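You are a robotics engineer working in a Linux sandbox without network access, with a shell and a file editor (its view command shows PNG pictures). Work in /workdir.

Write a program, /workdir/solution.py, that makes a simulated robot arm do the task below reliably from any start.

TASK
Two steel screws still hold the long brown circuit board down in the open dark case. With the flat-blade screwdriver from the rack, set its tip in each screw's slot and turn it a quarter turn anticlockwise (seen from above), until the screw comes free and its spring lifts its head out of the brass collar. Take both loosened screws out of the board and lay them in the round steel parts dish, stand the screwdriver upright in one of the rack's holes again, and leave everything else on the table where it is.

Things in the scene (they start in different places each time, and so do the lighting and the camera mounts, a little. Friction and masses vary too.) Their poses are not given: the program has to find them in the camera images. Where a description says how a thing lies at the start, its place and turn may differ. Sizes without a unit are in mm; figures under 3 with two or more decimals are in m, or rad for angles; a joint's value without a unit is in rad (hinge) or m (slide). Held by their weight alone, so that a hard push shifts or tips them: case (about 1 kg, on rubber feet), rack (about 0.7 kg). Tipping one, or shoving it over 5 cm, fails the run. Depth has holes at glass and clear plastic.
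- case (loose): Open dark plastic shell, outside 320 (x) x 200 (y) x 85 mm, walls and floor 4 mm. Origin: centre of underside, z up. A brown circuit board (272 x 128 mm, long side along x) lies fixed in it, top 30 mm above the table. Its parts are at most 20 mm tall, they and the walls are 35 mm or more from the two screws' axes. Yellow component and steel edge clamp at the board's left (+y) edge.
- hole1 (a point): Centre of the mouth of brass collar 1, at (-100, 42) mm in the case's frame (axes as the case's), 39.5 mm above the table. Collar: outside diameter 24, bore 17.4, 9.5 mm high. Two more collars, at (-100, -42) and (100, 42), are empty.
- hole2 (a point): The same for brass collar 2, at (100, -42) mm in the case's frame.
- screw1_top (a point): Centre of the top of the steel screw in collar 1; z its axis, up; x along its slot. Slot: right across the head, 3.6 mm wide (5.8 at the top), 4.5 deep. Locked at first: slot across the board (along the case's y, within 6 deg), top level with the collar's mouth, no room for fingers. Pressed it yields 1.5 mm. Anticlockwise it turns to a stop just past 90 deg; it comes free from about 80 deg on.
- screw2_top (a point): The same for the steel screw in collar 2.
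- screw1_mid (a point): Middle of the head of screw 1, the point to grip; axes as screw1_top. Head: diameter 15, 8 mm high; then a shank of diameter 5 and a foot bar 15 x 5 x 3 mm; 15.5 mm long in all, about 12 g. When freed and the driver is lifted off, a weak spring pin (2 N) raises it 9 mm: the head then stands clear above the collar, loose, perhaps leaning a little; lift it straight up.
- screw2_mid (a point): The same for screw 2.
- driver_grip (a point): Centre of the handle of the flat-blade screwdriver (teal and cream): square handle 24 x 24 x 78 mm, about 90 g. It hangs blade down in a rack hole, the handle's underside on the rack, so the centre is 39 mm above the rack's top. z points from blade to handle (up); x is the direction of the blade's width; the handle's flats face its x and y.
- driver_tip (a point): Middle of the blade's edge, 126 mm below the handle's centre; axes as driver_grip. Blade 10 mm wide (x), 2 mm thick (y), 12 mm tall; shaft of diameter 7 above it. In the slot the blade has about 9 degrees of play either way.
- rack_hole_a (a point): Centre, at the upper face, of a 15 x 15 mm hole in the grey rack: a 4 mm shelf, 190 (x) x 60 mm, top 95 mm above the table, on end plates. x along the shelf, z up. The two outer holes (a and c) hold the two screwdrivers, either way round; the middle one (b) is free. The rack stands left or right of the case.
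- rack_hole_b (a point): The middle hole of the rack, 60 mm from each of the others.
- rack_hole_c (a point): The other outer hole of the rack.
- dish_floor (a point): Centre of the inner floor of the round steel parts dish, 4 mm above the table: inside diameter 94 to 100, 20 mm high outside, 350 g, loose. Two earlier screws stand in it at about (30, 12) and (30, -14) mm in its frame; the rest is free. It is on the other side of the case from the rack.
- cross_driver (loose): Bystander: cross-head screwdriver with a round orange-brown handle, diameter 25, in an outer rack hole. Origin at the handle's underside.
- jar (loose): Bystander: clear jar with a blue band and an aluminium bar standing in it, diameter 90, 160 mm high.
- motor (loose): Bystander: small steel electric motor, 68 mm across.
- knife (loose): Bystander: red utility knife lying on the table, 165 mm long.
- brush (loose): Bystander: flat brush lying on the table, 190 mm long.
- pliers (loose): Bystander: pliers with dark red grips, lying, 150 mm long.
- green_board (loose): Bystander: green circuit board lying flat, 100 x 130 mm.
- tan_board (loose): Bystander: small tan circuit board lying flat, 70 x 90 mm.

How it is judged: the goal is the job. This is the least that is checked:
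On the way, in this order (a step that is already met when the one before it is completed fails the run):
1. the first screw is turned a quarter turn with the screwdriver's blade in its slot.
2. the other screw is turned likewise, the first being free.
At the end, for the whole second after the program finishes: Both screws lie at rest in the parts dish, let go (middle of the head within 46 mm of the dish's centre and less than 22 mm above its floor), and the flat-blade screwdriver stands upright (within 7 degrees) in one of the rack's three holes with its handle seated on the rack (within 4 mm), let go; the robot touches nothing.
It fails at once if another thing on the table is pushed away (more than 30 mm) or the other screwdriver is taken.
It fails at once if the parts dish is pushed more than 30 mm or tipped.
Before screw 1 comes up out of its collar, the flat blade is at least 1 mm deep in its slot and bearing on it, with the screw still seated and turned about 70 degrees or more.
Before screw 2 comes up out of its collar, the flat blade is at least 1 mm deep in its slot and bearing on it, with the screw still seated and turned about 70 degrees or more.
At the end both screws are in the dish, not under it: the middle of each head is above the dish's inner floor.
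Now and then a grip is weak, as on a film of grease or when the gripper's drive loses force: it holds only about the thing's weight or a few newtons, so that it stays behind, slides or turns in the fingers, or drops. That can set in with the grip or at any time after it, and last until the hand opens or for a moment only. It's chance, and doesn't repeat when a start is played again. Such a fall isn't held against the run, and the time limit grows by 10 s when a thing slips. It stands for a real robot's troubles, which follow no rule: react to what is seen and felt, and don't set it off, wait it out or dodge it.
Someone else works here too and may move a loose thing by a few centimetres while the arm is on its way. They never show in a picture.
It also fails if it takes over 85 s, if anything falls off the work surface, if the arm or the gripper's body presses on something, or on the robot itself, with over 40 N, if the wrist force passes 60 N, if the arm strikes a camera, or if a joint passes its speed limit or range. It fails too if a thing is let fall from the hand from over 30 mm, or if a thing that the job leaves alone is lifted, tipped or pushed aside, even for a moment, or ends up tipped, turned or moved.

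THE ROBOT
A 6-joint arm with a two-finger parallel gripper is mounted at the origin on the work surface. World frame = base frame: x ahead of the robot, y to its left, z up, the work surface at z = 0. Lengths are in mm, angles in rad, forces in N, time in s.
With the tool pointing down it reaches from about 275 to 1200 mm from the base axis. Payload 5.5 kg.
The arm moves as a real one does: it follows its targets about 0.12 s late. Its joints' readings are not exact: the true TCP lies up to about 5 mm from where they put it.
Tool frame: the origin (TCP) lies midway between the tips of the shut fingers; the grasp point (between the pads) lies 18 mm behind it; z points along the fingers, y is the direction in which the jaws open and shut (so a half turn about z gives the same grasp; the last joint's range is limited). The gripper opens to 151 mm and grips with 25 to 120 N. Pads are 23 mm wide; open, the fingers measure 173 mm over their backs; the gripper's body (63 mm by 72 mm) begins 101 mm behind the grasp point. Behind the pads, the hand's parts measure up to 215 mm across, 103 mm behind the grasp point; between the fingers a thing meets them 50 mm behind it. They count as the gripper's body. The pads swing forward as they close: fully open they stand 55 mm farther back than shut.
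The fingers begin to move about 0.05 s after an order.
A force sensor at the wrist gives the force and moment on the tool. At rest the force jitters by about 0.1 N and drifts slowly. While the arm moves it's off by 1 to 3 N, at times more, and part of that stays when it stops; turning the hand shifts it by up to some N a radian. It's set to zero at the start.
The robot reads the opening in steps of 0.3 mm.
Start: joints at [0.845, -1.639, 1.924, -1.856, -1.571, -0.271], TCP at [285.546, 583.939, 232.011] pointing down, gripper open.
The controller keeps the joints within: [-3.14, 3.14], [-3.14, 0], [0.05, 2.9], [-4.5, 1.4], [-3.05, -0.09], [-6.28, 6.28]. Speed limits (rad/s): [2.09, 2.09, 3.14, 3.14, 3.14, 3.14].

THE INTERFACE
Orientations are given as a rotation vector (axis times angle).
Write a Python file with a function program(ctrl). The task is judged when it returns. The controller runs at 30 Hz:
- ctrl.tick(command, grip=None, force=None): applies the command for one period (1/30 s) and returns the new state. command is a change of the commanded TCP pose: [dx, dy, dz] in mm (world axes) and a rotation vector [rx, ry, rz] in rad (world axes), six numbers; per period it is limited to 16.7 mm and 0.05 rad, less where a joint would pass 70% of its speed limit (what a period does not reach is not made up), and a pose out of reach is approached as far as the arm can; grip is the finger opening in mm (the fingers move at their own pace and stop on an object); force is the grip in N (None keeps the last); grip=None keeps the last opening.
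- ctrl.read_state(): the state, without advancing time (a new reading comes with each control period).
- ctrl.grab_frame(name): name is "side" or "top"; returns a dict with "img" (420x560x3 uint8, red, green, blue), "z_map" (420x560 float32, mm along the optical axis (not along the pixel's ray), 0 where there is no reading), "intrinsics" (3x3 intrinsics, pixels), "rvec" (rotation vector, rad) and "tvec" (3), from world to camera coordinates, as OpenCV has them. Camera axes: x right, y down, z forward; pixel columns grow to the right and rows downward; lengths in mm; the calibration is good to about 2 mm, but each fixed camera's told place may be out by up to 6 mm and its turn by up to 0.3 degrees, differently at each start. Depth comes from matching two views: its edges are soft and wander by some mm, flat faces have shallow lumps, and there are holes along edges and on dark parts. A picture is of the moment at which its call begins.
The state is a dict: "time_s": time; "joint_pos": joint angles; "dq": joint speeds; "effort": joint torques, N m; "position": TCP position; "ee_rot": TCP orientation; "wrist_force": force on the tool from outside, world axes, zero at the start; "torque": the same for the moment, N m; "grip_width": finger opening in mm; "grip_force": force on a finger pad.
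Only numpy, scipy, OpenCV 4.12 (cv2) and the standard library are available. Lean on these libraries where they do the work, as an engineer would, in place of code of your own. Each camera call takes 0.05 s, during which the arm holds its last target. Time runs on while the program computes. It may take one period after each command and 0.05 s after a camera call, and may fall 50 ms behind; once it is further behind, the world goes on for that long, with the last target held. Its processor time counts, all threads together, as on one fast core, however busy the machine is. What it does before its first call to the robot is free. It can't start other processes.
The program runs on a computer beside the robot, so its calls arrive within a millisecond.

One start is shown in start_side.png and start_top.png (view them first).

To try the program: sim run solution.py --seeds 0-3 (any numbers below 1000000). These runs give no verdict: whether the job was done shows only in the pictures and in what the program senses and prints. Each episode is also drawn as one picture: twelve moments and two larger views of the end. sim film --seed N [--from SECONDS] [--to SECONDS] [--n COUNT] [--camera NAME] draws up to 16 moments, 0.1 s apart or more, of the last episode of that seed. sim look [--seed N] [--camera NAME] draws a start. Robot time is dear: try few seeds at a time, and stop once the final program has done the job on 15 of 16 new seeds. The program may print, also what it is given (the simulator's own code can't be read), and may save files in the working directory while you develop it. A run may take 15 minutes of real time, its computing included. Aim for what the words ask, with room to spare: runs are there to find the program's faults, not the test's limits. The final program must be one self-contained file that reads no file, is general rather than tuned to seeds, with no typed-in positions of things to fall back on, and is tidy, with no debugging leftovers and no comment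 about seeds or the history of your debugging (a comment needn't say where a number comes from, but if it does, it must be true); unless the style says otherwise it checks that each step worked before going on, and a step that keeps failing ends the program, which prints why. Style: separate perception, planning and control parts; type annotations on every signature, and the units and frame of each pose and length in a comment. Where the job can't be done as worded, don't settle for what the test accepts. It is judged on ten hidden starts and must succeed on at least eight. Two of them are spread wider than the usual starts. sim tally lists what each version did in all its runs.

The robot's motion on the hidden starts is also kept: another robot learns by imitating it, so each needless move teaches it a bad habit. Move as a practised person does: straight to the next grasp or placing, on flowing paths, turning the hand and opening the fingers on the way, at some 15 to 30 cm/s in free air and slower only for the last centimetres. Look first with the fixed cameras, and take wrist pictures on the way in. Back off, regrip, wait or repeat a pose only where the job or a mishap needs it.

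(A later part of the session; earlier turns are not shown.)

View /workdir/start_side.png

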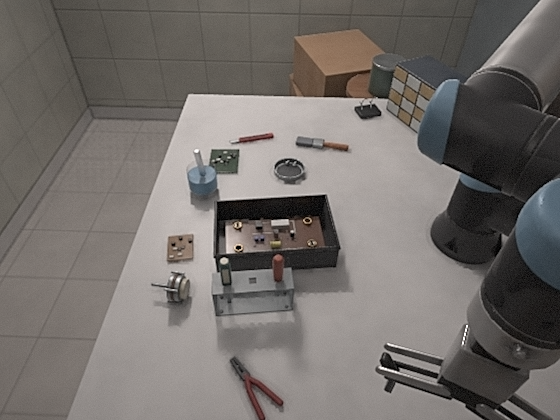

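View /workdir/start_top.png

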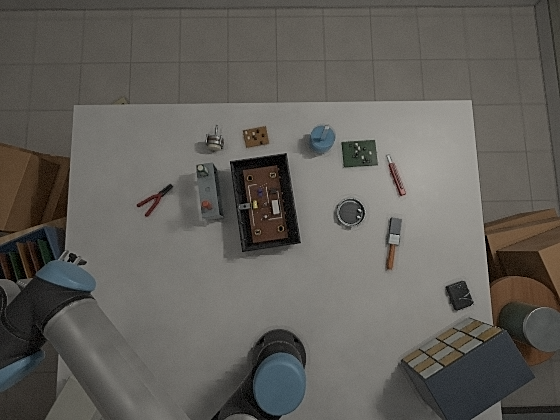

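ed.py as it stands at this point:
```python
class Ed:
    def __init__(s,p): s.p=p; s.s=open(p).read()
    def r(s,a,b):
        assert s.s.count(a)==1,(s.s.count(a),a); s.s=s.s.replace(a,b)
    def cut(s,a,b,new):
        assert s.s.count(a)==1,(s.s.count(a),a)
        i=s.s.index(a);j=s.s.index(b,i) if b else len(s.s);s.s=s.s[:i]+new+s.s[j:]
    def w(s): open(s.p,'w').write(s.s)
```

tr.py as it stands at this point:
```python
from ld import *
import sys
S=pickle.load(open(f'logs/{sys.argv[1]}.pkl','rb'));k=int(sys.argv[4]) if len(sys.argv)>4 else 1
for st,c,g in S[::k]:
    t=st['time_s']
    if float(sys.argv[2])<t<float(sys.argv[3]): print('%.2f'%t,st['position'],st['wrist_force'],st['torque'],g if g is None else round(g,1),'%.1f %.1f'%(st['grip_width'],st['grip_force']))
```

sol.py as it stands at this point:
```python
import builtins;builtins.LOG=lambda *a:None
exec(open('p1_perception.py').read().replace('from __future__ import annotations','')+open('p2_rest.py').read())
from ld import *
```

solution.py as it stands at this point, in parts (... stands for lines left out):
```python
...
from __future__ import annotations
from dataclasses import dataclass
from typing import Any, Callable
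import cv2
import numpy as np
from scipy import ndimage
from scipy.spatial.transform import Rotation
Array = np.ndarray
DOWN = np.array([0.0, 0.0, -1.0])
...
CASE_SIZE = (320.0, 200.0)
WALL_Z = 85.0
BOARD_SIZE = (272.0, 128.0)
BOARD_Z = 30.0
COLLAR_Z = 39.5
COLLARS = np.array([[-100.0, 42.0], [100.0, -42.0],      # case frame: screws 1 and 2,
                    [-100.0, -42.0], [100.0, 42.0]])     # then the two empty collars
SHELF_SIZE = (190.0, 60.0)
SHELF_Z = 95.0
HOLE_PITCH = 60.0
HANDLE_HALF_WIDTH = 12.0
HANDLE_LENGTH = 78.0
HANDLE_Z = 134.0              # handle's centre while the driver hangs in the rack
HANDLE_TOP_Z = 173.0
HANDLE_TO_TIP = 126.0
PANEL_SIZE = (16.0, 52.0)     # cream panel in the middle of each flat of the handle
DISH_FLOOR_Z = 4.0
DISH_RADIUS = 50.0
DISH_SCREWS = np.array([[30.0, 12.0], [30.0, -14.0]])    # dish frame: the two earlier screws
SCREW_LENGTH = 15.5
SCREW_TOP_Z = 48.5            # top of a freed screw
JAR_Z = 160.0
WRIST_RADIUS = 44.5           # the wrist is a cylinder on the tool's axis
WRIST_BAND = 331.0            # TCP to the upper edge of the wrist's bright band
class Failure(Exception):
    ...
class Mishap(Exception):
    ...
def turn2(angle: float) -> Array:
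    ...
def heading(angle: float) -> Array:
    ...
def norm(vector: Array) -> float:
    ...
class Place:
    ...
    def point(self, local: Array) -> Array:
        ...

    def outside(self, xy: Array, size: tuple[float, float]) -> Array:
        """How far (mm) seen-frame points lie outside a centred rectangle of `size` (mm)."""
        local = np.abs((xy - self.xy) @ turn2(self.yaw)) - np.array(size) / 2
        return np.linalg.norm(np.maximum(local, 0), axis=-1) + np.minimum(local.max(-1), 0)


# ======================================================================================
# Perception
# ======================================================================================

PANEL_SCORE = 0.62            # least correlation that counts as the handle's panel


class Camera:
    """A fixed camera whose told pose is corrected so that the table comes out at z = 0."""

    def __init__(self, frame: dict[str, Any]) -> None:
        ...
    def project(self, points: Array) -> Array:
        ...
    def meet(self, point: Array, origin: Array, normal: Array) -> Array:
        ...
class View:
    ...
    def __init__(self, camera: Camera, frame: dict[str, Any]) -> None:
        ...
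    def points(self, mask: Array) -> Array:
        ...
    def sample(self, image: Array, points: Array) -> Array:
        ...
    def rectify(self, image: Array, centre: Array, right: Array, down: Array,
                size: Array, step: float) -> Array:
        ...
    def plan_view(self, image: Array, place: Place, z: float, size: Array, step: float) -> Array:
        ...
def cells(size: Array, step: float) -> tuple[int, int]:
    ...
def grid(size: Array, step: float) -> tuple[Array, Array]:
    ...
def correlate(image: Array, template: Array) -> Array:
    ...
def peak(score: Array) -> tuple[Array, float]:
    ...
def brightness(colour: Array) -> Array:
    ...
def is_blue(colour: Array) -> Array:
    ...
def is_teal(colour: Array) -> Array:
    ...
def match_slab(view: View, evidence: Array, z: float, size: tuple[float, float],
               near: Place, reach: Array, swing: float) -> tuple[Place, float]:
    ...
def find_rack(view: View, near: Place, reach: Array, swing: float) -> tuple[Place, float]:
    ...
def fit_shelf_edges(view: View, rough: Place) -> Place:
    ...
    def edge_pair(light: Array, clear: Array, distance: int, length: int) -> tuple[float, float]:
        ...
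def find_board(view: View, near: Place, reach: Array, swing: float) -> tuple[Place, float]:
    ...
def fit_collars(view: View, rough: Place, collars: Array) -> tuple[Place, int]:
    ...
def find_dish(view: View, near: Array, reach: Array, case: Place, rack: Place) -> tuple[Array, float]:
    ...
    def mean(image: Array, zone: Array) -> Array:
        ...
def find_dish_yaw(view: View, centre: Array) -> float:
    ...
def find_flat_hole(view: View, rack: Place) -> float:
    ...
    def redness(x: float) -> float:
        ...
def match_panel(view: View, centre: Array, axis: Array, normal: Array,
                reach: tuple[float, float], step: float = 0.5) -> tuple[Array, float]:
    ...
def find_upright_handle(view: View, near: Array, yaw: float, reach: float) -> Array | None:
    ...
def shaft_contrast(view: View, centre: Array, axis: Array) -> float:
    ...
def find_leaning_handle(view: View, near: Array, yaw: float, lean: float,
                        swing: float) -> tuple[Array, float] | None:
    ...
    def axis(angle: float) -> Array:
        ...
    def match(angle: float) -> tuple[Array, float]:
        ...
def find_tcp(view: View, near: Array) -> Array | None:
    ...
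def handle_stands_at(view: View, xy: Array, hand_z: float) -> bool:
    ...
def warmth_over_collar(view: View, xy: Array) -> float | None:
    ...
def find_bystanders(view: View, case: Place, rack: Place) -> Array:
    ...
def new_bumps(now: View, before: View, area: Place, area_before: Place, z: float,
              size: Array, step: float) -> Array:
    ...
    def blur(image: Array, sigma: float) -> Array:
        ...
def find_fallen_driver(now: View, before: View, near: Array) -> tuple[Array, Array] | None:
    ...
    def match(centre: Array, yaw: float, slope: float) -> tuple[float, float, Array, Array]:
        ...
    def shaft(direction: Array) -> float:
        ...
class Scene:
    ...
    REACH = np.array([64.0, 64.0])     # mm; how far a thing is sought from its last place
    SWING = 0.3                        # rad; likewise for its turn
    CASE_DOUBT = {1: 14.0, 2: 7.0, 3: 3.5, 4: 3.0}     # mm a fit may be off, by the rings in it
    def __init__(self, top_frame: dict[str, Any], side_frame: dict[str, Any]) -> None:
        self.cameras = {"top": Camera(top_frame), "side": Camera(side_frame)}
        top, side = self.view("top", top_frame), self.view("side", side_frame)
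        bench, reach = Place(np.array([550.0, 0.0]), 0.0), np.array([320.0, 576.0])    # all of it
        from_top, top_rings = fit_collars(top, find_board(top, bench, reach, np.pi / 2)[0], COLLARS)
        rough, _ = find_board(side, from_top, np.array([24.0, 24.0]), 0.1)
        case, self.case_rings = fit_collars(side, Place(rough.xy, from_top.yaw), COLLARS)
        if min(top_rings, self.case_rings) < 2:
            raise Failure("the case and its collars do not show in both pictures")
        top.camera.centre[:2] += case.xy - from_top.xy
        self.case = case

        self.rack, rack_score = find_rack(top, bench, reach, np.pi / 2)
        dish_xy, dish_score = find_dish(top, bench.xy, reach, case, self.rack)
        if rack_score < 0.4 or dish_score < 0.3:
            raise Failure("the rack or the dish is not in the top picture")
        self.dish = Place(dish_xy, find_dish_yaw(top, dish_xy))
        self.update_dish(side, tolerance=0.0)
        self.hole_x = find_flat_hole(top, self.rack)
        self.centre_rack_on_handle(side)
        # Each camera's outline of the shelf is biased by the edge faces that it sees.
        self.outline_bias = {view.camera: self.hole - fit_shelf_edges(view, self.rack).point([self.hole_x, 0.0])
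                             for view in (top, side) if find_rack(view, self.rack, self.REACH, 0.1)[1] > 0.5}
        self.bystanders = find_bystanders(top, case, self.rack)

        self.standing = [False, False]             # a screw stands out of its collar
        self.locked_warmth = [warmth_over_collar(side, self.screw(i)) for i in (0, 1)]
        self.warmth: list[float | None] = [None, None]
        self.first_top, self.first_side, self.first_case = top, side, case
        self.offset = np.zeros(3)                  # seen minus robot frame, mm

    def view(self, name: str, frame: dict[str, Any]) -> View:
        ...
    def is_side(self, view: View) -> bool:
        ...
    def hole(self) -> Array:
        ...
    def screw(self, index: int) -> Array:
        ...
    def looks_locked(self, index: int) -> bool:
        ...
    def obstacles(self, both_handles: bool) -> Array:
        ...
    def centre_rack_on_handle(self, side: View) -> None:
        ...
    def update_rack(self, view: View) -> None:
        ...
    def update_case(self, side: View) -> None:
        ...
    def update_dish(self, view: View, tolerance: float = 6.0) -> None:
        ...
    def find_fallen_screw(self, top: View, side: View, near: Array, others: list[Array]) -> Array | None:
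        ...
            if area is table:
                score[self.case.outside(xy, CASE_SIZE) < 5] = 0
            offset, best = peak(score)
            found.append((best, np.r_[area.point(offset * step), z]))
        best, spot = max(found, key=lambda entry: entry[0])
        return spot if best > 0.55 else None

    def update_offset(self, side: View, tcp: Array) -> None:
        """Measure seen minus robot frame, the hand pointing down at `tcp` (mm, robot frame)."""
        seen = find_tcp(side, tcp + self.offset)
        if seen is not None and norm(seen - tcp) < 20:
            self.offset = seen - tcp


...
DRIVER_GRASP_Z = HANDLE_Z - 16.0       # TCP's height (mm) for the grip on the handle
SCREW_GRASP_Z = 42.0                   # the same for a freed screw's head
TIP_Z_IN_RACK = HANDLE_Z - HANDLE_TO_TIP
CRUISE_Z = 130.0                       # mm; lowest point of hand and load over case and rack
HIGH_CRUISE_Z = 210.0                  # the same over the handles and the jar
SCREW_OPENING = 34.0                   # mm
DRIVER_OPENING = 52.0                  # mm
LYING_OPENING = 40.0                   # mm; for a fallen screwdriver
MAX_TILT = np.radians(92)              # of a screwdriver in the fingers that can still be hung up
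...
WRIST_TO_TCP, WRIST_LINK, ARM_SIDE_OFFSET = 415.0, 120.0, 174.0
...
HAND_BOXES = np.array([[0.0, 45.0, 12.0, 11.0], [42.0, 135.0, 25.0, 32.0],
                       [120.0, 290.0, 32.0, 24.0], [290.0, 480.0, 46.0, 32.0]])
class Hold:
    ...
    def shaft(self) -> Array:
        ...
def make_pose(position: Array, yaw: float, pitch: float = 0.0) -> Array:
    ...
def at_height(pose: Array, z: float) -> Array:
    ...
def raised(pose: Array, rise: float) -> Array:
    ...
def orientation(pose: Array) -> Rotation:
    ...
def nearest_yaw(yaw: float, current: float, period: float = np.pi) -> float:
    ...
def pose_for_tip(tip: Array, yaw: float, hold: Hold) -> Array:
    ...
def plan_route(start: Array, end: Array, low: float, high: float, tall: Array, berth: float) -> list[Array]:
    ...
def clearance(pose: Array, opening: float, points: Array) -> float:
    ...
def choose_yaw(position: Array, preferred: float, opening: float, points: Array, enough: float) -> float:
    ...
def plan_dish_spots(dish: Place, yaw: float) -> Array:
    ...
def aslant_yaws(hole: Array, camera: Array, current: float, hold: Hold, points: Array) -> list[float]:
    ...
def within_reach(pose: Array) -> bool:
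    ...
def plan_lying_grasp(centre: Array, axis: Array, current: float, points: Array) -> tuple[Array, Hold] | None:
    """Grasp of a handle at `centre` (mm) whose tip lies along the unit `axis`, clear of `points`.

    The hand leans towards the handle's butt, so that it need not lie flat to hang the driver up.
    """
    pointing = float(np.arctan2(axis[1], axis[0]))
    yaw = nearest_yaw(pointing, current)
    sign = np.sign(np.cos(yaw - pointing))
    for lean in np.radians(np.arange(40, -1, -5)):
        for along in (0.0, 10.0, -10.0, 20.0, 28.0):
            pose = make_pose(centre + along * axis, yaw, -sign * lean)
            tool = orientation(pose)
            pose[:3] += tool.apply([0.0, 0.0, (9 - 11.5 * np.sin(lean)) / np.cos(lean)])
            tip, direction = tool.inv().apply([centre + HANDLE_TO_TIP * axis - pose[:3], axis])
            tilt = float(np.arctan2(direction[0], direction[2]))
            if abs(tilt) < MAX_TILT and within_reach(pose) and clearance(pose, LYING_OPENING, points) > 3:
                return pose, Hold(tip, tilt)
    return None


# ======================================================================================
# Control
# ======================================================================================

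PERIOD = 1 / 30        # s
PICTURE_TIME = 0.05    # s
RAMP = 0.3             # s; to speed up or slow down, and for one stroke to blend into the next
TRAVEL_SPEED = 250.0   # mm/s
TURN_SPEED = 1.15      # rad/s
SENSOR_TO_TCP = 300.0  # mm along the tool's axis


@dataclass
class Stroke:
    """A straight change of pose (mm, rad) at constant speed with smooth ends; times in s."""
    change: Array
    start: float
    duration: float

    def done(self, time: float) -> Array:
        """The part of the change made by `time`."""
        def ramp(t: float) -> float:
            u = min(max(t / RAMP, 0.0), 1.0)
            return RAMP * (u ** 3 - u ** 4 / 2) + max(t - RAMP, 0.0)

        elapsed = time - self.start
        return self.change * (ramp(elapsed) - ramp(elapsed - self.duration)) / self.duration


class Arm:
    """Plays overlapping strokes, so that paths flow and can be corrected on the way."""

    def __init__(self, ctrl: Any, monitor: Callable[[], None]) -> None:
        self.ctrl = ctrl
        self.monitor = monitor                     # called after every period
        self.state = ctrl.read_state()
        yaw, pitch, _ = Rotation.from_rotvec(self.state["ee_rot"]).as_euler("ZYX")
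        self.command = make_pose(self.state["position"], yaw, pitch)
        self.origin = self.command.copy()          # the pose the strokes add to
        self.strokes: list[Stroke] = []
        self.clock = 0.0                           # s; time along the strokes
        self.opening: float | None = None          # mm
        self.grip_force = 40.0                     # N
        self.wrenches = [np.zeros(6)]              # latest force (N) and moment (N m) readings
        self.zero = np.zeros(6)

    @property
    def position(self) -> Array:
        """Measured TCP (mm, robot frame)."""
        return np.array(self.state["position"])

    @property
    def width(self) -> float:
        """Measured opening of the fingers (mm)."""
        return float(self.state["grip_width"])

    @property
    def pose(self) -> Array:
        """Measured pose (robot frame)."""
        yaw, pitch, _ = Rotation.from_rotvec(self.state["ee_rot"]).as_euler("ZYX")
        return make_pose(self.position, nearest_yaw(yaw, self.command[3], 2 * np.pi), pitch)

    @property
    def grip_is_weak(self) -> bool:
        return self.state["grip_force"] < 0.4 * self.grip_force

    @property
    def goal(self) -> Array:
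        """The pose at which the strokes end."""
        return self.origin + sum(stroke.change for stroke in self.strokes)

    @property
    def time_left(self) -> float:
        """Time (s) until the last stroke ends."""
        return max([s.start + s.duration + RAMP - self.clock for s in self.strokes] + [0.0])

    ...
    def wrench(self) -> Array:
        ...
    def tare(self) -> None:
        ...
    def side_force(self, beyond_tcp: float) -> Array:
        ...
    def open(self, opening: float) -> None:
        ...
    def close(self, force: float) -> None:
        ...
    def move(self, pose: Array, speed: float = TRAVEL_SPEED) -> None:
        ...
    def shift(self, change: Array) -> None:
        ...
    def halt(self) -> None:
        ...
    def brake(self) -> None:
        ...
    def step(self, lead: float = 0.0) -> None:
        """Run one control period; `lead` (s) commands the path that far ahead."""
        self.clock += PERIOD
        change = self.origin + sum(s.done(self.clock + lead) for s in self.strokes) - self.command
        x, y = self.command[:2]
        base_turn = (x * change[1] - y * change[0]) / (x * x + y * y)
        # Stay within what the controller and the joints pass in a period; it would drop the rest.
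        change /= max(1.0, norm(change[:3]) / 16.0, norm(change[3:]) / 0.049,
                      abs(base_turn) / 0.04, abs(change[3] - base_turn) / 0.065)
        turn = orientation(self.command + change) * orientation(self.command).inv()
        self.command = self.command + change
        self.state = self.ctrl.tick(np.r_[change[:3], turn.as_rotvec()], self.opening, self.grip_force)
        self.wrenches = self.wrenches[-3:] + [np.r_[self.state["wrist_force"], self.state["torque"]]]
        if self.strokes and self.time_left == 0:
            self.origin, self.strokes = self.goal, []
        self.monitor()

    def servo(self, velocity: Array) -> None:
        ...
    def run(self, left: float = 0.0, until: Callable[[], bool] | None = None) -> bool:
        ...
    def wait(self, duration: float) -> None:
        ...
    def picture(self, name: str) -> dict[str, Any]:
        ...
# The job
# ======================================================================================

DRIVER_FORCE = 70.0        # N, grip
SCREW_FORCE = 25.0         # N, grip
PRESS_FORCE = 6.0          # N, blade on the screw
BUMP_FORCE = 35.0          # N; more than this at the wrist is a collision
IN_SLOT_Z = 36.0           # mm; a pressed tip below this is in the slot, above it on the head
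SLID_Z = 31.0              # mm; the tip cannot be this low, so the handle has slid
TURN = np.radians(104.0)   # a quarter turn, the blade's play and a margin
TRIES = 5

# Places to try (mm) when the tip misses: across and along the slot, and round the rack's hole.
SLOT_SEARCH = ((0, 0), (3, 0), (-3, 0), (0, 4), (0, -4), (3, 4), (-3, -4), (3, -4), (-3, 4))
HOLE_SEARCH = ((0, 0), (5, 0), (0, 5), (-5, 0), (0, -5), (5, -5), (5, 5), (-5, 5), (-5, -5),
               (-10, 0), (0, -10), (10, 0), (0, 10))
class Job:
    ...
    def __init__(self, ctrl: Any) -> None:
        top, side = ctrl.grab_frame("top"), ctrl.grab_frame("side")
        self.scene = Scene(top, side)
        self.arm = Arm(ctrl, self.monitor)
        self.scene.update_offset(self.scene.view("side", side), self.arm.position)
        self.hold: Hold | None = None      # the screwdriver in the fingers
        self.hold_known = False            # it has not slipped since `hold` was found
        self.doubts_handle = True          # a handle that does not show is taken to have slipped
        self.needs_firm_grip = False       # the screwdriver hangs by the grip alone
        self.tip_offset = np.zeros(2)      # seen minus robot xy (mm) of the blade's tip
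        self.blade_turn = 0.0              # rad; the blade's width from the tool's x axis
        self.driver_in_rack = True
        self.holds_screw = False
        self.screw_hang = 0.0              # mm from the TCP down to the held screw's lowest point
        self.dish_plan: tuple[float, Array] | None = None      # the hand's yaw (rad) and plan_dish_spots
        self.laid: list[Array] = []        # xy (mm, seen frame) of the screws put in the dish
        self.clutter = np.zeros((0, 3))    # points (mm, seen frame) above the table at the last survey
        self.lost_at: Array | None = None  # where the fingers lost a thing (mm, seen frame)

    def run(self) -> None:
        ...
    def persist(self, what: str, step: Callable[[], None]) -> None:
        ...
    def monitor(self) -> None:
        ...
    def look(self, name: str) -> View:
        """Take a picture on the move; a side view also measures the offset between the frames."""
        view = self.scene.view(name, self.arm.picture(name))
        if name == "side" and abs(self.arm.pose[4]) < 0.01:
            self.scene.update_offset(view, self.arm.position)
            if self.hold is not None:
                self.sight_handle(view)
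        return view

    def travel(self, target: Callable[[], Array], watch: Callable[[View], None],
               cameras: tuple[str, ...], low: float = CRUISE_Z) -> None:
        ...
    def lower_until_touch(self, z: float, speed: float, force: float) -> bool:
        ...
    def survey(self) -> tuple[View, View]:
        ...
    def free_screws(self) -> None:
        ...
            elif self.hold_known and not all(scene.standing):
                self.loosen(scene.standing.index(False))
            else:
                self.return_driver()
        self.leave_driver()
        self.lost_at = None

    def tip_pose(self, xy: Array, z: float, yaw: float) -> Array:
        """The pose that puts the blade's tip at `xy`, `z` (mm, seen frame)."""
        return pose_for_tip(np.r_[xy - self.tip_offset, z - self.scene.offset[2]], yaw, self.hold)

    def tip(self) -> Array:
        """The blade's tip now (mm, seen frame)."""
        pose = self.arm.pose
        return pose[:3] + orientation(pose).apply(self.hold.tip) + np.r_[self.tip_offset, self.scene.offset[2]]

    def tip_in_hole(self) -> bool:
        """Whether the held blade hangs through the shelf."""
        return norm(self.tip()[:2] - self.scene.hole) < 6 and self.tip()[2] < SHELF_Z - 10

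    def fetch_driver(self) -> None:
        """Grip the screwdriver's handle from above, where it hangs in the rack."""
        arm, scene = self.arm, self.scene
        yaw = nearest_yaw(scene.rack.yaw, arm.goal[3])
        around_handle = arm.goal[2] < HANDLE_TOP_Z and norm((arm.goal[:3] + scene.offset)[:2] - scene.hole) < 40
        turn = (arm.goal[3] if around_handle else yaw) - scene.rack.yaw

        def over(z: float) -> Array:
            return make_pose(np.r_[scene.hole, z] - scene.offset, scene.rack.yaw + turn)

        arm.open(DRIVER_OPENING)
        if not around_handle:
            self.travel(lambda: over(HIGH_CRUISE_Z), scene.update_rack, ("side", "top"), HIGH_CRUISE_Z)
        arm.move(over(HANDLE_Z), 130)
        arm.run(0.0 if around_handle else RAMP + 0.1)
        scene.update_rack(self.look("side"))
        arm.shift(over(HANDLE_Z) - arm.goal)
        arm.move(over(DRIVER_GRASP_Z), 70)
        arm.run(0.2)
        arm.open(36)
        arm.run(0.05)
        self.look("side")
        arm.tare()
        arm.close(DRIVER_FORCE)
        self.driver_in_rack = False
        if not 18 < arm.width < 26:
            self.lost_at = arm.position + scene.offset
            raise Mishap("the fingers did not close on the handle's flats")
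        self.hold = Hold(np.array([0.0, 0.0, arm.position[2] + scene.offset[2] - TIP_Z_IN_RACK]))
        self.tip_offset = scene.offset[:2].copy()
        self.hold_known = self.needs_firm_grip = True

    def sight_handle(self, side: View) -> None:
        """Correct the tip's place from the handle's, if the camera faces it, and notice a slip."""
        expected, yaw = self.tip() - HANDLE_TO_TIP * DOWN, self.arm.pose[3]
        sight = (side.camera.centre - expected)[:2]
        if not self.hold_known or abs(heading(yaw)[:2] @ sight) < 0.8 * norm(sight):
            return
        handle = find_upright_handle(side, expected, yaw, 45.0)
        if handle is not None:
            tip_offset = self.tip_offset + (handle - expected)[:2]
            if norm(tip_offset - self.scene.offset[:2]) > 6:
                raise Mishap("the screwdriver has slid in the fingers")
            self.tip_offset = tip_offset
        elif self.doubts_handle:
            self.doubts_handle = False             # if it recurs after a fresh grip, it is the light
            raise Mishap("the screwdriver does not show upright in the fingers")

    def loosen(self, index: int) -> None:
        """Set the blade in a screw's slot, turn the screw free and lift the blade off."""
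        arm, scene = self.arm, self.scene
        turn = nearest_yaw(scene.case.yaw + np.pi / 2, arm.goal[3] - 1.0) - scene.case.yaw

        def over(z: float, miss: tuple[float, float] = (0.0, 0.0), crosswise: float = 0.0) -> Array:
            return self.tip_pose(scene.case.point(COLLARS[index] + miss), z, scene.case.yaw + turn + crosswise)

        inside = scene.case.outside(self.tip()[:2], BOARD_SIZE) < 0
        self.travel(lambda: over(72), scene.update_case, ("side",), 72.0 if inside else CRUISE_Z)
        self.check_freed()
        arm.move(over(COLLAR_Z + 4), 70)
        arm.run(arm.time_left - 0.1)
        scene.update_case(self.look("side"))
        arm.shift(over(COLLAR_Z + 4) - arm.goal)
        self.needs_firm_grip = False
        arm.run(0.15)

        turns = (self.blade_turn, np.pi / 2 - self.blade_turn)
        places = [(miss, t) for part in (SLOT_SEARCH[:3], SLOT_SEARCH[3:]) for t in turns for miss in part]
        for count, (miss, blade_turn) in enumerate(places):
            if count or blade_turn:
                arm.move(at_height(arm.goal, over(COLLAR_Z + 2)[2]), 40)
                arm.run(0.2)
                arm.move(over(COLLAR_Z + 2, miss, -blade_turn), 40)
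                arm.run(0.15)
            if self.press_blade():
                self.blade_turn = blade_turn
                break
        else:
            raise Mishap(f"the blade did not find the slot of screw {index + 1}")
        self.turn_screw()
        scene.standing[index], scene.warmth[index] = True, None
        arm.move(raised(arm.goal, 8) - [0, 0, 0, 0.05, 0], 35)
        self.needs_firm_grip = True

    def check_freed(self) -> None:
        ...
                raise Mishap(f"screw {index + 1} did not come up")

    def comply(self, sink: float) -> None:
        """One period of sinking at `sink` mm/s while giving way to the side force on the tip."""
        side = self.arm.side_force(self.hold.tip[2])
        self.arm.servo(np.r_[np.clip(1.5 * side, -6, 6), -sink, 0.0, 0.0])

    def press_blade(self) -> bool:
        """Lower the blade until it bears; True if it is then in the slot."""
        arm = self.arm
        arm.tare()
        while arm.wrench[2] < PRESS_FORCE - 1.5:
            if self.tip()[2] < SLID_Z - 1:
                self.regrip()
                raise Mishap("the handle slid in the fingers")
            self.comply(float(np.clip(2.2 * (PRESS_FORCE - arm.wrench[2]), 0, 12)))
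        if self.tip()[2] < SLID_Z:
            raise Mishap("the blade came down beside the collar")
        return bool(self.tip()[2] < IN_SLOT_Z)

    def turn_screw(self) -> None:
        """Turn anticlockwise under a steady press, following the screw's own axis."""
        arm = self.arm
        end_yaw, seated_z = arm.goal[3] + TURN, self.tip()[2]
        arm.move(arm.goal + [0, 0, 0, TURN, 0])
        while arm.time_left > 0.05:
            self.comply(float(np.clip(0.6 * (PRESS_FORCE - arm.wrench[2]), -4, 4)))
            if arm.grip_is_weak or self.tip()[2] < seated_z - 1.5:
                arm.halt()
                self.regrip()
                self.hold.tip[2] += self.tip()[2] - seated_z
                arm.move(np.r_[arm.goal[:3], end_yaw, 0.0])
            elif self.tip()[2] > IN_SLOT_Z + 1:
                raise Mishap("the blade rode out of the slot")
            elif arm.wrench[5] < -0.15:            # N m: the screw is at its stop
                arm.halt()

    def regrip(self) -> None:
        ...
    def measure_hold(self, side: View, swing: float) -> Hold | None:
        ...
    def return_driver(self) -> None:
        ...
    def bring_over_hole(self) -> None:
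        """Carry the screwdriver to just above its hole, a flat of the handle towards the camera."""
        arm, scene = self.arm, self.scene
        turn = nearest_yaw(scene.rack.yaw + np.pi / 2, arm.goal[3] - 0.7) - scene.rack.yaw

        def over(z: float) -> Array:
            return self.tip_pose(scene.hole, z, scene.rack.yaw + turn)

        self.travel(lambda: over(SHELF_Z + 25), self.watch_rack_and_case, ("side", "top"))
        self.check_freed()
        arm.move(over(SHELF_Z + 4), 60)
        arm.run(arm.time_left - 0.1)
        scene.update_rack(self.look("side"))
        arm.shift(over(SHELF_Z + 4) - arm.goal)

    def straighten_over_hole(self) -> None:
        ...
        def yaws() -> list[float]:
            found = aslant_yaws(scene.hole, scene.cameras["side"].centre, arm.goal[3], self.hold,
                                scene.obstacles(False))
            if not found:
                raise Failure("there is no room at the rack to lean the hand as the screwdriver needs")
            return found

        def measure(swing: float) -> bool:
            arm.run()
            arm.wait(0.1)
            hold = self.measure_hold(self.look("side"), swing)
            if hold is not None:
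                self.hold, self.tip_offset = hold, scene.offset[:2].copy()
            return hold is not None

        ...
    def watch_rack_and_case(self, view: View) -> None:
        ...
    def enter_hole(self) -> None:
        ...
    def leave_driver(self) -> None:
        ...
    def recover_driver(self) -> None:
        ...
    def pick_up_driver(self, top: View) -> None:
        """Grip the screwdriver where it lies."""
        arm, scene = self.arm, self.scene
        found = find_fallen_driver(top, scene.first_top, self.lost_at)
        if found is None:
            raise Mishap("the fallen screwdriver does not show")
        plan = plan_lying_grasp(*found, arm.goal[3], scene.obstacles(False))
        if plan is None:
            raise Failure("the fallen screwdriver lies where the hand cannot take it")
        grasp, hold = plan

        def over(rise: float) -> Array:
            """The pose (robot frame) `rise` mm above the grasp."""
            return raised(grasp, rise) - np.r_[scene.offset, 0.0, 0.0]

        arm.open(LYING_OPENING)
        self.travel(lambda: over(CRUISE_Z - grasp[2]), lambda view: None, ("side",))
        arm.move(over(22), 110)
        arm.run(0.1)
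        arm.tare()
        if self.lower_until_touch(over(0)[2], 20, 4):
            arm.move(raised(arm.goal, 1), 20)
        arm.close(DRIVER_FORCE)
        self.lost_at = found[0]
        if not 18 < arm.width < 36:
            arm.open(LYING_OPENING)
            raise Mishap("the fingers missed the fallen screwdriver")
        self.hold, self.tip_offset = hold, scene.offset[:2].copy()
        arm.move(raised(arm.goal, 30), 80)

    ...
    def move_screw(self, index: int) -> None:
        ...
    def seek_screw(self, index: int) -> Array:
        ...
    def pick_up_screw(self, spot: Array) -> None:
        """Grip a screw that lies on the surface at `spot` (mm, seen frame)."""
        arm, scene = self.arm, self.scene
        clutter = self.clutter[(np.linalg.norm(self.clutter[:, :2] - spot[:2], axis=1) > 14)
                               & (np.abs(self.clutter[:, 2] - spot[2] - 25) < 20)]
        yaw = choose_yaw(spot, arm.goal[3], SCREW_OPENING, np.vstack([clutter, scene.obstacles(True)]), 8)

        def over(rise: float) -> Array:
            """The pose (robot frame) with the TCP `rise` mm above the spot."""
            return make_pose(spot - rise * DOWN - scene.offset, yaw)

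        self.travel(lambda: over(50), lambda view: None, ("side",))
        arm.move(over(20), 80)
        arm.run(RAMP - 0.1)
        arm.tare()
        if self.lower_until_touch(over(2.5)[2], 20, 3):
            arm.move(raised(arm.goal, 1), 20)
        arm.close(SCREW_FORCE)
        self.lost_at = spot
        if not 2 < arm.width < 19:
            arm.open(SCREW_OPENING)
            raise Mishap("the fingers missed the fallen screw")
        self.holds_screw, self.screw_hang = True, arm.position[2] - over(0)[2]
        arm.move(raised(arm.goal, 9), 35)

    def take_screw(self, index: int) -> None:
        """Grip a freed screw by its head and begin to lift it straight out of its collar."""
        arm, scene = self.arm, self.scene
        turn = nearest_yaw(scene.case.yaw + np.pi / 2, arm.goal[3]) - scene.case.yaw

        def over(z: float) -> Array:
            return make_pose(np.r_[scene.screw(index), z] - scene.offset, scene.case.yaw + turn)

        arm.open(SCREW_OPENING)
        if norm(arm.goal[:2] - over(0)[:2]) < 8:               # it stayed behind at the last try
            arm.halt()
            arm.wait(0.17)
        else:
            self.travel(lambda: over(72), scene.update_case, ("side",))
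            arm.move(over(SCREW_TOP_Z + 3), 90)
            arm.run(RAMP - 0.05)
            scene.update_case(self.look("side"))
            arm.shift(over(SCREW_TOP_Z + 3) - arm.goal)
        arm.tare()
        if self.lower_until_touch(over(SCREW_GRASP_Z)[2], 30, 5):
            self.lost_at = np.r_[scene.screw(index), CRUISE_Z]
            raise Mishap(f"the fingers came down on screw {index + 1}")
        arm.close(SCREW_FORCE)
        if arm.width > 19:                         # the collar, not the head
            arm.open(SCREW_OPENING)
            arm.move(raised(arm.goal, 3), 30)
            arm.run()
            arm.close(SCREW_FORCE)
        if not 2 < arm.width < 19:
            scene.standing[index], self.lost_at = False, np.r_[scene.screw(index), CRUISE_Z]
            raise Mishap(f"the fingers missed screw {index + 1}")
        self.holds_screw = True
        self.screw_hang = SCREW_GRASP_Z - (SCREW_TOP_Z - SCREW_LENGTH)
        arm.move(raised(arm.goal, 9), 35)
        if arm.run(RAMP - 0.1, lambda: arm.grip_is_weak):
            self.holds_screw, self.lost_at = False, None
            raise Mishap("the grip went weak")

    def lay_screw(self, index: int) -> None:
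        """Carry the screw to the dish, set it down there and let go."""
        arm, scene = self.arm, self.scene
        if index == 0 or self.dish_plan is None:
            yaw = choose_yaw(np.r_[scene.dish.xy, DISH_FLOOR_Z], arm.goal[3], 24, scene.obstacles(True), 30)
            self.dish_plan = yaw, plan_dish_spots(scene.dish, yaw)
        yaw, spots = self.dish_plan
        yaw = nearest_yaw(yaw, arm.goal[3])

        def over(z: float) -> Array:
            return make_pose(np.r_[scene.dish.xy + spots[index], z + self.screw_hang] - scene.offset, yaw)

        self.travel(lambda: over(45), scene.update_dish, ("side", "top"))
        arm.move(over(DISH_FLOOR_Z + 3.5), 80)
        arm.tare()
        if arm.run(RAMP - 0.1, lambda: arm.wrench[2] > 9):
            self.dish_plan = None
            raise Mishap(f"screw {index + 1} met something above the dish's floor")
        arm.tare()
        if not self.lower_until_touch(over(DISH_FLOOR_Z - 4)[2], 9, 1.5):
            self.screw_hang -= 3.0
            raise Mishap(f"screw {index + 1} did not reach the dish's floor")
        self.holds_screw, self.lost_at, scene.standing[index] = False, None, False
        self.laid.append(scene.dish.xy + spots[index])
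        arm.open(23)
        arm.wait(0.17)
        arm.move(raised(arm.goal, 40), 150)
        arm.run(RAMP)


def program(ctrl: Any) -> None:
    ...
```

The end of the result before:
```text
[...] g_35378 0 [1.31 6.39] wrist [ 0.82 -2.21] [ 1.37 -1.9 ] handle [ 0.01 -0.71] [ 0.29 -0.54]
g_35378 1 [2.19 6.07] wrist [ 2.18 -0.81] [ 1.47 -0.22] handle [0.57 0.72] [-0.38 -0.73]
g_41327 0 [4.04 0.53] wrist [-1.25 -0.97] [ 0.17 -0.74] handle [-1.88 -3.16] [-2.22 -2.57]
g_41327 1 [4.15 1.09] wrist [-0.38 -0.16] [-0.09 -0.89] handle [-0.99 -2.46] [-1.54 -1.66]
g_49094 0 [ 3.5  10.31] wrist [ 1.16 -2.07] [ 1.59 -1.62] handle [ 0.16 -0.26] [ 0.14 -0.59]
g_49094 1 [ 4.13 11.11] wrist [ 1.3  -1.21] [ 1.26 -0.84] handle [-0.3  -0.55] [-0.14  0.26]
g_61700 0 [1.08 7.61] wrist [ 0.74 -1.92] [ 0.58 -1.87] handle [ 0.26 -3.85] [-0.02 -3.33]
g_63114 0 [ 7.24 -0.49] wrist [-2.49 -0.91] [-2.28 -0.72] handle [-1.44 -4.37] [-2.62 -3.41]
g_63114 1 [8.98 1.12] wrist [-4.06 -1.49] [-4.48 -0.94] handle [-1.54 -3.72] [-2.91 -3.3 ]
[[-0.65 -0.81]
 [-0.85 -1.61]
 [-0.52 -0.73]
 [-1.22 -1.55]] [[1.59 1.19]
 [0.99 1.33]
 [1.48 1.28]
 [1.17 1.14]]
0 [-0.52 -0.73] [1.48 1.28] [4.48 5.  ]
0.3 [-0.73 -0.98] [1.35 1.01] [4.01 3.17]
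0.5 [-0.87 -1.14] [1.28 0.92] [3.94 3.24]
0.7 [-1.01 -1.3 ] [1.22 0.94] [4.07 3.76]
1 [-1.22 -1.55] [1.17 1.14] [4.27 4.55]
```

```bash
cd /workdir && cat > fix3.py <<'EOF'
from ed import Ed
e=Ed('p2_rest.py')
e.r('''        self.offset = np.zeros(3)                  # seen minus robot frame, mm
''','''        self.offset = np.zeros(3)                  # seen minus robot frame, mm
        self.z_offsets: list[float] = []           # its z, as measured each time
''')
e.cut('''    def update_offset(self''','''

# ======================================================================================
# Planning''','''    def update_offset(self, side: View, tcp: Array, climb: float) -> None:
        """Measure seen minus robot frame, the hand pointing down at `tcp` (mm, robot frame).

        The height is the median so far, and is not measured while `climb` (mm/s) is fast.
        """
        seen = find_tcp(side, tcp + self.offset)
        LOG('offset', None if seen is None else seen - tcp, climb)
        if seen is not None and norm(seen - tcp) < 20:
            if abs(climb) < 60:
                self.z_offsets.append(seen[2] - tcp[2])
            self.offset = np.r_[seen[:2] - tcp[:2], np.median(self.z_offsets or [0.0])]
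''')
e.r('''        self.origin = self.command.copy()          # the pose the strokes add to
''','''        self.origin = self.command.copy()          # the pose the strokes add to
        self.trail = [self.command[:3]]            # latest commanded positions (mm, robot frame)
        self.climb = 0.0                           # mm/s; measured upward speed of the TCP
        joints = self.state["joint_pos"]
        self.mid_yaw = yaw + joints[5] - joints[0]     # rad; with the first and last joint at zero
''')
e.r('''    @property
    def time_left(self)''','''    @property
    def yaw(self) -> float:
        """The goal's yaw (rad), limited so that a new yaw chosen near it is in the last joint's range."""
        return float(np.clip(self.goal[3], self.mid_yaw - 2.0, self.mid_yaw + 2.0))

    @property
    def time_left(self)''')
e.r('''        self.state = self.ctrl.tick(np.r_[change[:3], turn.as_rotvec()], self.opening, self.grip_force)
''','''        before = self.state
        self.state = self.ctrl.tick(np.r_[change[:3], turn.as_rotvec()], self.opening, self.grip_force)
        self.climb = (self.position[2] - before["position"][2]) / (self.state["time_s"] - before["time_s"])
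        self.trail = self.trail[-9:] + [self.command[:3]]
        if np.linalg.norm(self.trail - self.position, axis=1).min() > 30:
            raise Failure("the arm does not follow its commands")
''')
e.r('''self.scene.view("side", side), self.arm.position)''','''self.scene.view("side", side), self.arm.position, 0.0)''')
e.r('''self.scene.update_offset(view, self.arm.position)''','''self.scene.update_offset(view, self.arm.position, self.arm.climb)''')
e.r('''        self.tip_offset = np.zeros(2)      # seen minus robot xy (mm) of the blade's tip
        self.blade_turn = 0.0              # rad; the blade's width from the tool's x axis
''','''        self.tip_error = np.zeros(2)       # xy (mm, seen frame) by which the handle shows off `hold`
        self.hold_z_offset = 0.0           # mm; z of scene.offset when `hold` was found
        self.blade_turn = 0.0              # rad; 0, or a right angle if the blade lies across the pads
''')
e.cut('''    def tip_pose(self''','''    def tip_in_hole''','''    def set_hold(self, hold: Hold) -> None:
        self.hold, self.tip_error, self.hold_z_offset = hold, np.zeros(2), self.scene.offset[2]

    @property
    def tip_offset(self) -> Array:
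        """Seen minus robot frame (mm) for the blade's tip; the joints give its rise best."""
        return np.r_[self.scene.offset[:2] + self.tip_error, self.hold_z_offset]

    def tip_pose(self, xy: Array, z: float, yaw: float) -> Array:
        """The pose that puts the blade's tip at `xy`, `z` (mm, seen frame)."""
        return pose_for_tip(np.r_[xy, z] - self.tip_offset, yaw, self.hold)

    def tip(self) -> Array:
        """The blade's tip now (mm, seen frame)."""
        pose = self.arm.pose
        return pose[:3] + orientation(pose).apply(self.hold.tip) + self.tip_offset

''')
e.r('''        self.hold = Hold(np.array([0.0, 0.0, arm.position[2] + scene.offset[2] - TIP_Z_IN_RACK]))
        self.tip_offset = scene.offset[:2].copy()
''','''        self.set_hold(Hold(np.array([0.0, 0.0, arm.position[2] + scene.offset[2] - TIP_Z_IN_RACK])))
''')
e.cut('''        sight = (side.camera.centre - expected)[:2]''','''        elif self.doubts_handle''','''        sight = (side.camera.centre - expected)[:2]
        sight /= norm(sight)
        if not self.hold_known or abs(heading(yaw)[:2] @ sight) < 0.8:
            return
        handle = find_upright_handle(side, expected, yaw, 45.0)
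        if handle is not None:
            error = self.tip_error + (handle - expected)[:2]
            error -= 0.5 * (error @ sight) * sight     # in depth the wrist tells as much as the handle
            LOG('handle', error)
            if norm(error) > 6:
                raise Mishap("the screwdriver has slid in the fingers")
            self.tip_error = error
''')
e.r('''                self.hold, self.tip_offset = hold, scene.offset[:2].copy()
            return''','''                self.set_hold(hold)
            return''')
e.r('''        self.hold, self.tip_offset = hold, scene.offset[:2].copy()
''','''        self.set_hold(hold)
''')
e.cut('''        turn = nearest_yaw(scene.case.yaw + np.pi / 2, arm.goal[3] - 1.0)''','''        self.turn_screw()''','''        case_yaw, preferred = scene.case.yaw, arm.yaw - 1.0

        def over(z: float, miss: tuple[float, float] = (0.0, 0.0)) -> Array:
            turn = nearest_yaw(case_yaw + np.pi / 2 + self.blade_turn, preferred) - case_yaw
            return self.tip_pose(scene.case.point(COLLARS[index] + miss), z, scene.case.yaw + turn)

        inside = scene.case.outside(self.tip()[:2], BOARD_SIZE) < 0
        self.travel(lambda: over(72), scene.update_case, ("side",), 72.0 if inside else CRUISE_Z)
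        self.check_freed()
        arm.move(over(COLLAR_Z + 4), 70)
        arm.run(arm.time_left - 0.1)
        scene.update_case(self.look("side"))
        arm.shift(over(COLLAR_Z + 4) - arm.goal)
        self.needs_firm_grip = False
        arm.run(0.15)

        turns = (self.blade_turn, np.pi / 2 - self.blade_turn)
        places = [(miss, turn) for part in (SLOT_SEARCH[:3], SLOT_SEARCH[3:]) for turn in turns for miss in part]
        heights = []
        for miss, self.blade_turn in places:
            if heights:
                arm.move(at_height(arm.goal, over(COLLAR_Z + 3)[2]), 40)
                arm.run(0.2)
                arm.move(over(COLLAR_Z + 3, miss), 40)
                arm.run(0.15)
            heights.append(self.press_blade())
            if heights[-1] < IN_SLOT_Z + np.clip(max(heights) - COLLAR_Z, 0, 2):
                break
            LOG('PECK', miss, self.blade_turn, self.tip()[2])
        else:
            self.blade_turn = turns[0]
            raise Mishap(f"the blade did not find the slot of screw {index + 1}")
        LOG('SEATED', self.tip() - np.r_[scene.screw(index), 0], self.tip_error)
''')
e.r('''    def press_blade(self) -> bool:
        """Lower the blade until it bears; True if it is then in the slot."""''','''    def press_blade(self) -> float:
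        """Lower the blade until it bears; the tip's height then (mm, seen frame)."""''')
e.r("return bool(self.tip()[2] < IN_SLOT_Z)","return float(self.tip()[2])")
e.r("elif self.tip()[2] > IN_SLOT_Z + 1:","elif self.tip()[2] > seated_z + 3:")
e.r("IN_SLOT_Z = 36.0 ","IN_SLOT_Z = 35.6 ")
e.r("SLID_Z = 31.0 ","SLID_Z = 30.8 ")
e.r("yaw = nearest_yaw(scene.rack.yaw, arm.goal[3])","yaw = nearest_yaw(scene.rack.yaw, arm.yaw)")
e.r("arm.goal[3] - 0.7)","arm.yaw - 0.7)")
e.r('''scene.cameras["side"].centre, arm.goal[3], self.hold,
                                scene.obstacles(False))''','''scene.cameras["side"].centre, arm.yaw, self.hold, scene.obstacles(False))''')
e.r("plan_lying_grasp(*found, arm.goal[3],","plan_lying_grasp(*found, arm.yaw,")
e.r("choose_yaw(spot, arm.goal[3],","choose_yaw(spot, arm.yaw,")
e.r("np.pi / 2, arm.goal[3]) - scene.case.yaw","np.pi / 2, arm.yaw) - scene.case.yaw")
e.r("DISH_FLOOR_Z], arm.goal[3], 24","DISH_FLOOR_Z], arm.yaw, 24")
e.r("yaw = nearest_yaw(yaw, arm.goal[3])","yaw = nearest_yaw(yaw, arm.yaw)")
e.r('''over(DISH_FLOOR_Z - 4)[2], 9, 1.5):
            self.screw_hang -= 3.0
''','''over(DISH_FLOOR_Z - 2 - self.screw_hang)[2], 9, 1.5):
''')
e.w()
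EOF
python3 fix3.py; grep -n "tip_offset\|arm.goal\[3\]" p2_rest.py; python3 tr.py g_49094 27 32 3 | cut -c1-140
```

```text
633:                          self.arm.goal[3])
663:    def tip_offset(self) -> Array:
669:        return pose_for_tip(np.r_[xy, z] - self.tip_offset, yaw, self.hold)
674:        return pose[:3] + orientation(pose).apply(self.hold.tip) + self.tip_offset
685:        turn = (arm.goal[3] if around_handle else yaw) - scene.rack.yaw
800:        end_yaw, seated_z = arm.goal[3] + TURN, self.tip()[2]
906:        yaw = min(yaws(), key=lambda choice: abs(choice - arm.goal[3]))
921:            hole = scene.hole + turn2(arm.goal[3]) @ miss
925:                arm.move(at_height(self.tip_pose(hole, 0.0, arm.goal[3]), arm.goal[2]), 60)
27.08 [508.67  38.47 140.08] [ 2.35 -1.51 -0.34] [-0.1   0.08 -0.04] 0.0 13.6 6.0
27.23 [513.08  74.93 140.05] [ 2.35 -0.21 -0.59] [-0.11  0.05 -0.05] 0.0 13.6 6.0
27.33 [516.22 100.26 140.07] [ 1.98 -0.37 -0.15] [ 0.02  0.03 -0.03] 0.0 13.6 6.0
27.43 [519.28 125.25 140.06] [ 2.11  0.14 -0.06] [-0.    0.04 -0.04] 0.0 13.6 6.0
27.53 [522.33 150.08 140.07] [ 1.63 -0.02 -0.05] [-0.01  0.03 -0.04] 0.0 13.6 6.0
27.63 [525.39 174.87 140.08] [ 1.77 -0.67  0.2 ] [-0.01  0.04 -0.04] 0.0 13.6 6.0
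27.73 [528.41 199.7  140.07] [ 1.34 -1.38  0.01] [-0.1   0.06 -0.03] 0.0 13.6 6.0
27.88 [532.9  236.18 140.07] [ 1.9  -0.7  -1.13] [-0.12  0.07 -0.04] 0.0 13.6 6.0
27.98 [536.07 261.51 140.11] [ 1.93 -0.24 -0.39] [ 0.02  0.03 -0.04] 0.0 13.6 6.0
28.08 [539.15 285.98 139.73] [2.26 0.54 0.13] [ 0.15  0.04 -0.05] 0.0 13.6 6.0
28.18 [541.78 305.4  135.03] [1.69 1.08 2.25] [ 0.35  0.   -0.03] 0.0 13.6 6.0
28.28 [542.96 314.91 121.34] [2.05 1.07 1.7 ] [ 0.23  0.07 -0.04] 0.0 13.6 6.0
28.43 [543.05 317.33  90.93] [1.67 0.67 0.86] [ 0.04 -0.02 -0.05] 0.0 13.6 6.0
28.53 [543.4  317.03  70.13] [ 2.04  0.35 -0.88] [ 0.02  0.08 -0.05] 0.0 13.6 6.0
28.63 [544.39 316.69  54.99] [ 1.99 -0.17 -1.5 ] [-0.02  0.02 -0.04] 0.0 13.6 6.0
28.73 [545.31 316.46  45.13] [ 1.8  -0.28 -0.55] [-0.02  0.01 -0.04] 0.0 13.6 6.0
28.83 [545.63 316.43  36.95] [ 2.02 -0.25  0.  ] [-0.    0.03 -0.05] 0.0 13.6 6.0
28.93 [545.72 316.44  29.  ] [ 1.91 -0.21 -0.33] [-0.    0.03 -0.05] 0.0 13.6 6.0
29.03 [545.59 316.44  21.89] [ 2.12 -0.53 -1.27] [-0.    0.04 -0.04] 0.0 13.6 6.0
29.13 [545.51 316.38  17.57] [ 2.42 -0.67 -0.93] [ 0.01  0.05 -0.03] 0.0 13.6 6.0
29.23 [545.54 316.38  15.96] [ 1.79 -0.64 -0.2 ] [ 0.01  0.03 -0.03] 0.0 13.6 6.0
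29.33 [545.62 316.45  15.13] [ 1.7  -0.55 -0.19] [ 0.    0.04 -0.04] 0.0 13.6 6.0
29.43 [545.69 316.46  14.32] [ 1.94 -0.48  0.17] [ 0.01  0.05 -0.04] 0.0 13.6 6.0
29.53 [545.67 316.44  13.39] [ 2.11 -0.35 -0.08] [-0.    0.05 -0.05] 0.0 13.6 6.1
29.63 [545.71 316.47  12.57] [ 1.38 -0.52  0.67] [ 0.01  0.1  -0.04] 0.0 13.6 6.6
29.73 [545.7  316.45  11.65] [ 1.68 -0.48  0.46] [ 0.01  0.1  -0.04] 0.0 13.6 6.8
29.83 [545.71 316.48  10.77] [ 1.54 -0.64  0.5 ] [ 0.01  0.09 -0.04] 0.0 13.6 6.1
29.93 [545.71 316.46   9.87] [ 1.68 -0.4   0.63] [ 0.01  0.08 -0.03] 0.0 13.9 6.1
30.03 [545.72 316.44   9.18] [ 1.71 -0.52  0.86] [ 0.01  0.06 -0.04] 0.0 13.9 6.1
30.13 [545.71 316.45   8.84] [ 1.85 -0.24  0.46] [ 0.01  0.06 -0.04] 0.0 13.9 6.1
30.23 [545.58 316.39   9.12] [ 2.19 -0.64 -1.32] [ 0.02  0.01 -0.04] 0.0 13.9 6.0
30.38 [545.13 316.23  18.75] [ 1.74 -0.91 -2.87] [-0.02  0.11 -0.04] 0.0 13.9 6.0
30.48 [545.78 316.36  34.11] [ 1.97 -0.26  1.46] [ 0.    0.05 -0.05] 0.0 13.9 6.0
30.58 [546.62 316.46  43.29] [ 2.44 -0.65  1.92] [ 0.02  0.03 -0.04] 0.0 13.9 6.0
30.68 [546.68 316.36  41.21] [ 1.95 -0.09  0.72] [ 0.    0.03 -0.03] 0.0 13.9 6.0
30.78 [546.37 316.22  33.97] [ 1.93 -0.58  0.2 ] [-0.01  0.06 -0.04] 0.0 13.9 6.0
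30.88 [546.21 316.17  25.99] [ 1.94 -0.36 -0.11] [ 0.01  0.04 -0.05] 0.0 13.9 6.0
30.98 [546.07 316.14  18.87] [ 2.3  -0.1  -0.39] [ 0.01  0.05 -0.06] 0.0 13.9 6.0
31.08 [545.95 316.1   14.54] [ 1.76  0.31 -1.04] [-0.01  0.04 -0.05] 0.0 13.9 6.0
31.18 [546.03 316.12  12.96] [ 1.98 -0.   -0.41] [-0.01  0.04 -0.05] 0.0 13.9 6.0
31.28 [546.14 316.14  12.15] [ 1.84 -0.19 -0.42] [-0.01  0.03 -0.05] 0.0 13.9 6.0
31.38 [546.14 316.16  11.28] [ 2.24 -0.04 -0.21] [-0.01  0.04 -0.05] 0.0 13.9 6.0
31.48 [546.16 316.16  10.42] [ 1.93 -0.29 -0.45] [-0.01  0.04 -0.04] 0.0 13.9 6.0
31.58 [546.16 316.16   9.5 ] [ 1.44 -0.29 -0.41] [-0.01  0.03 -0.04] 0.0 13.9 6.0
31.68 [546.16 316.15   8.6 ] [ 1.76 -0.22  0.41] [-0.01  0.09 -0.05] 0.0 13.9 6.1
31.78 [546.18 316.2    7.73] [ 1.87 -0.36  1.3 ] [-0.    0.13 -0.05] 0.0 13.9 6.6
31.88 [546.19 316.2    7.01] [ 2.13 -0.37 -0.56] [-0.01  0.05 -0.06] 23 15.6 0.0
31.98 [546.17 316.19   7.33] [ 2.35 -0.34 -0.08] [ 0.01  0.05 -0.05] 23 22.9 0.0
```

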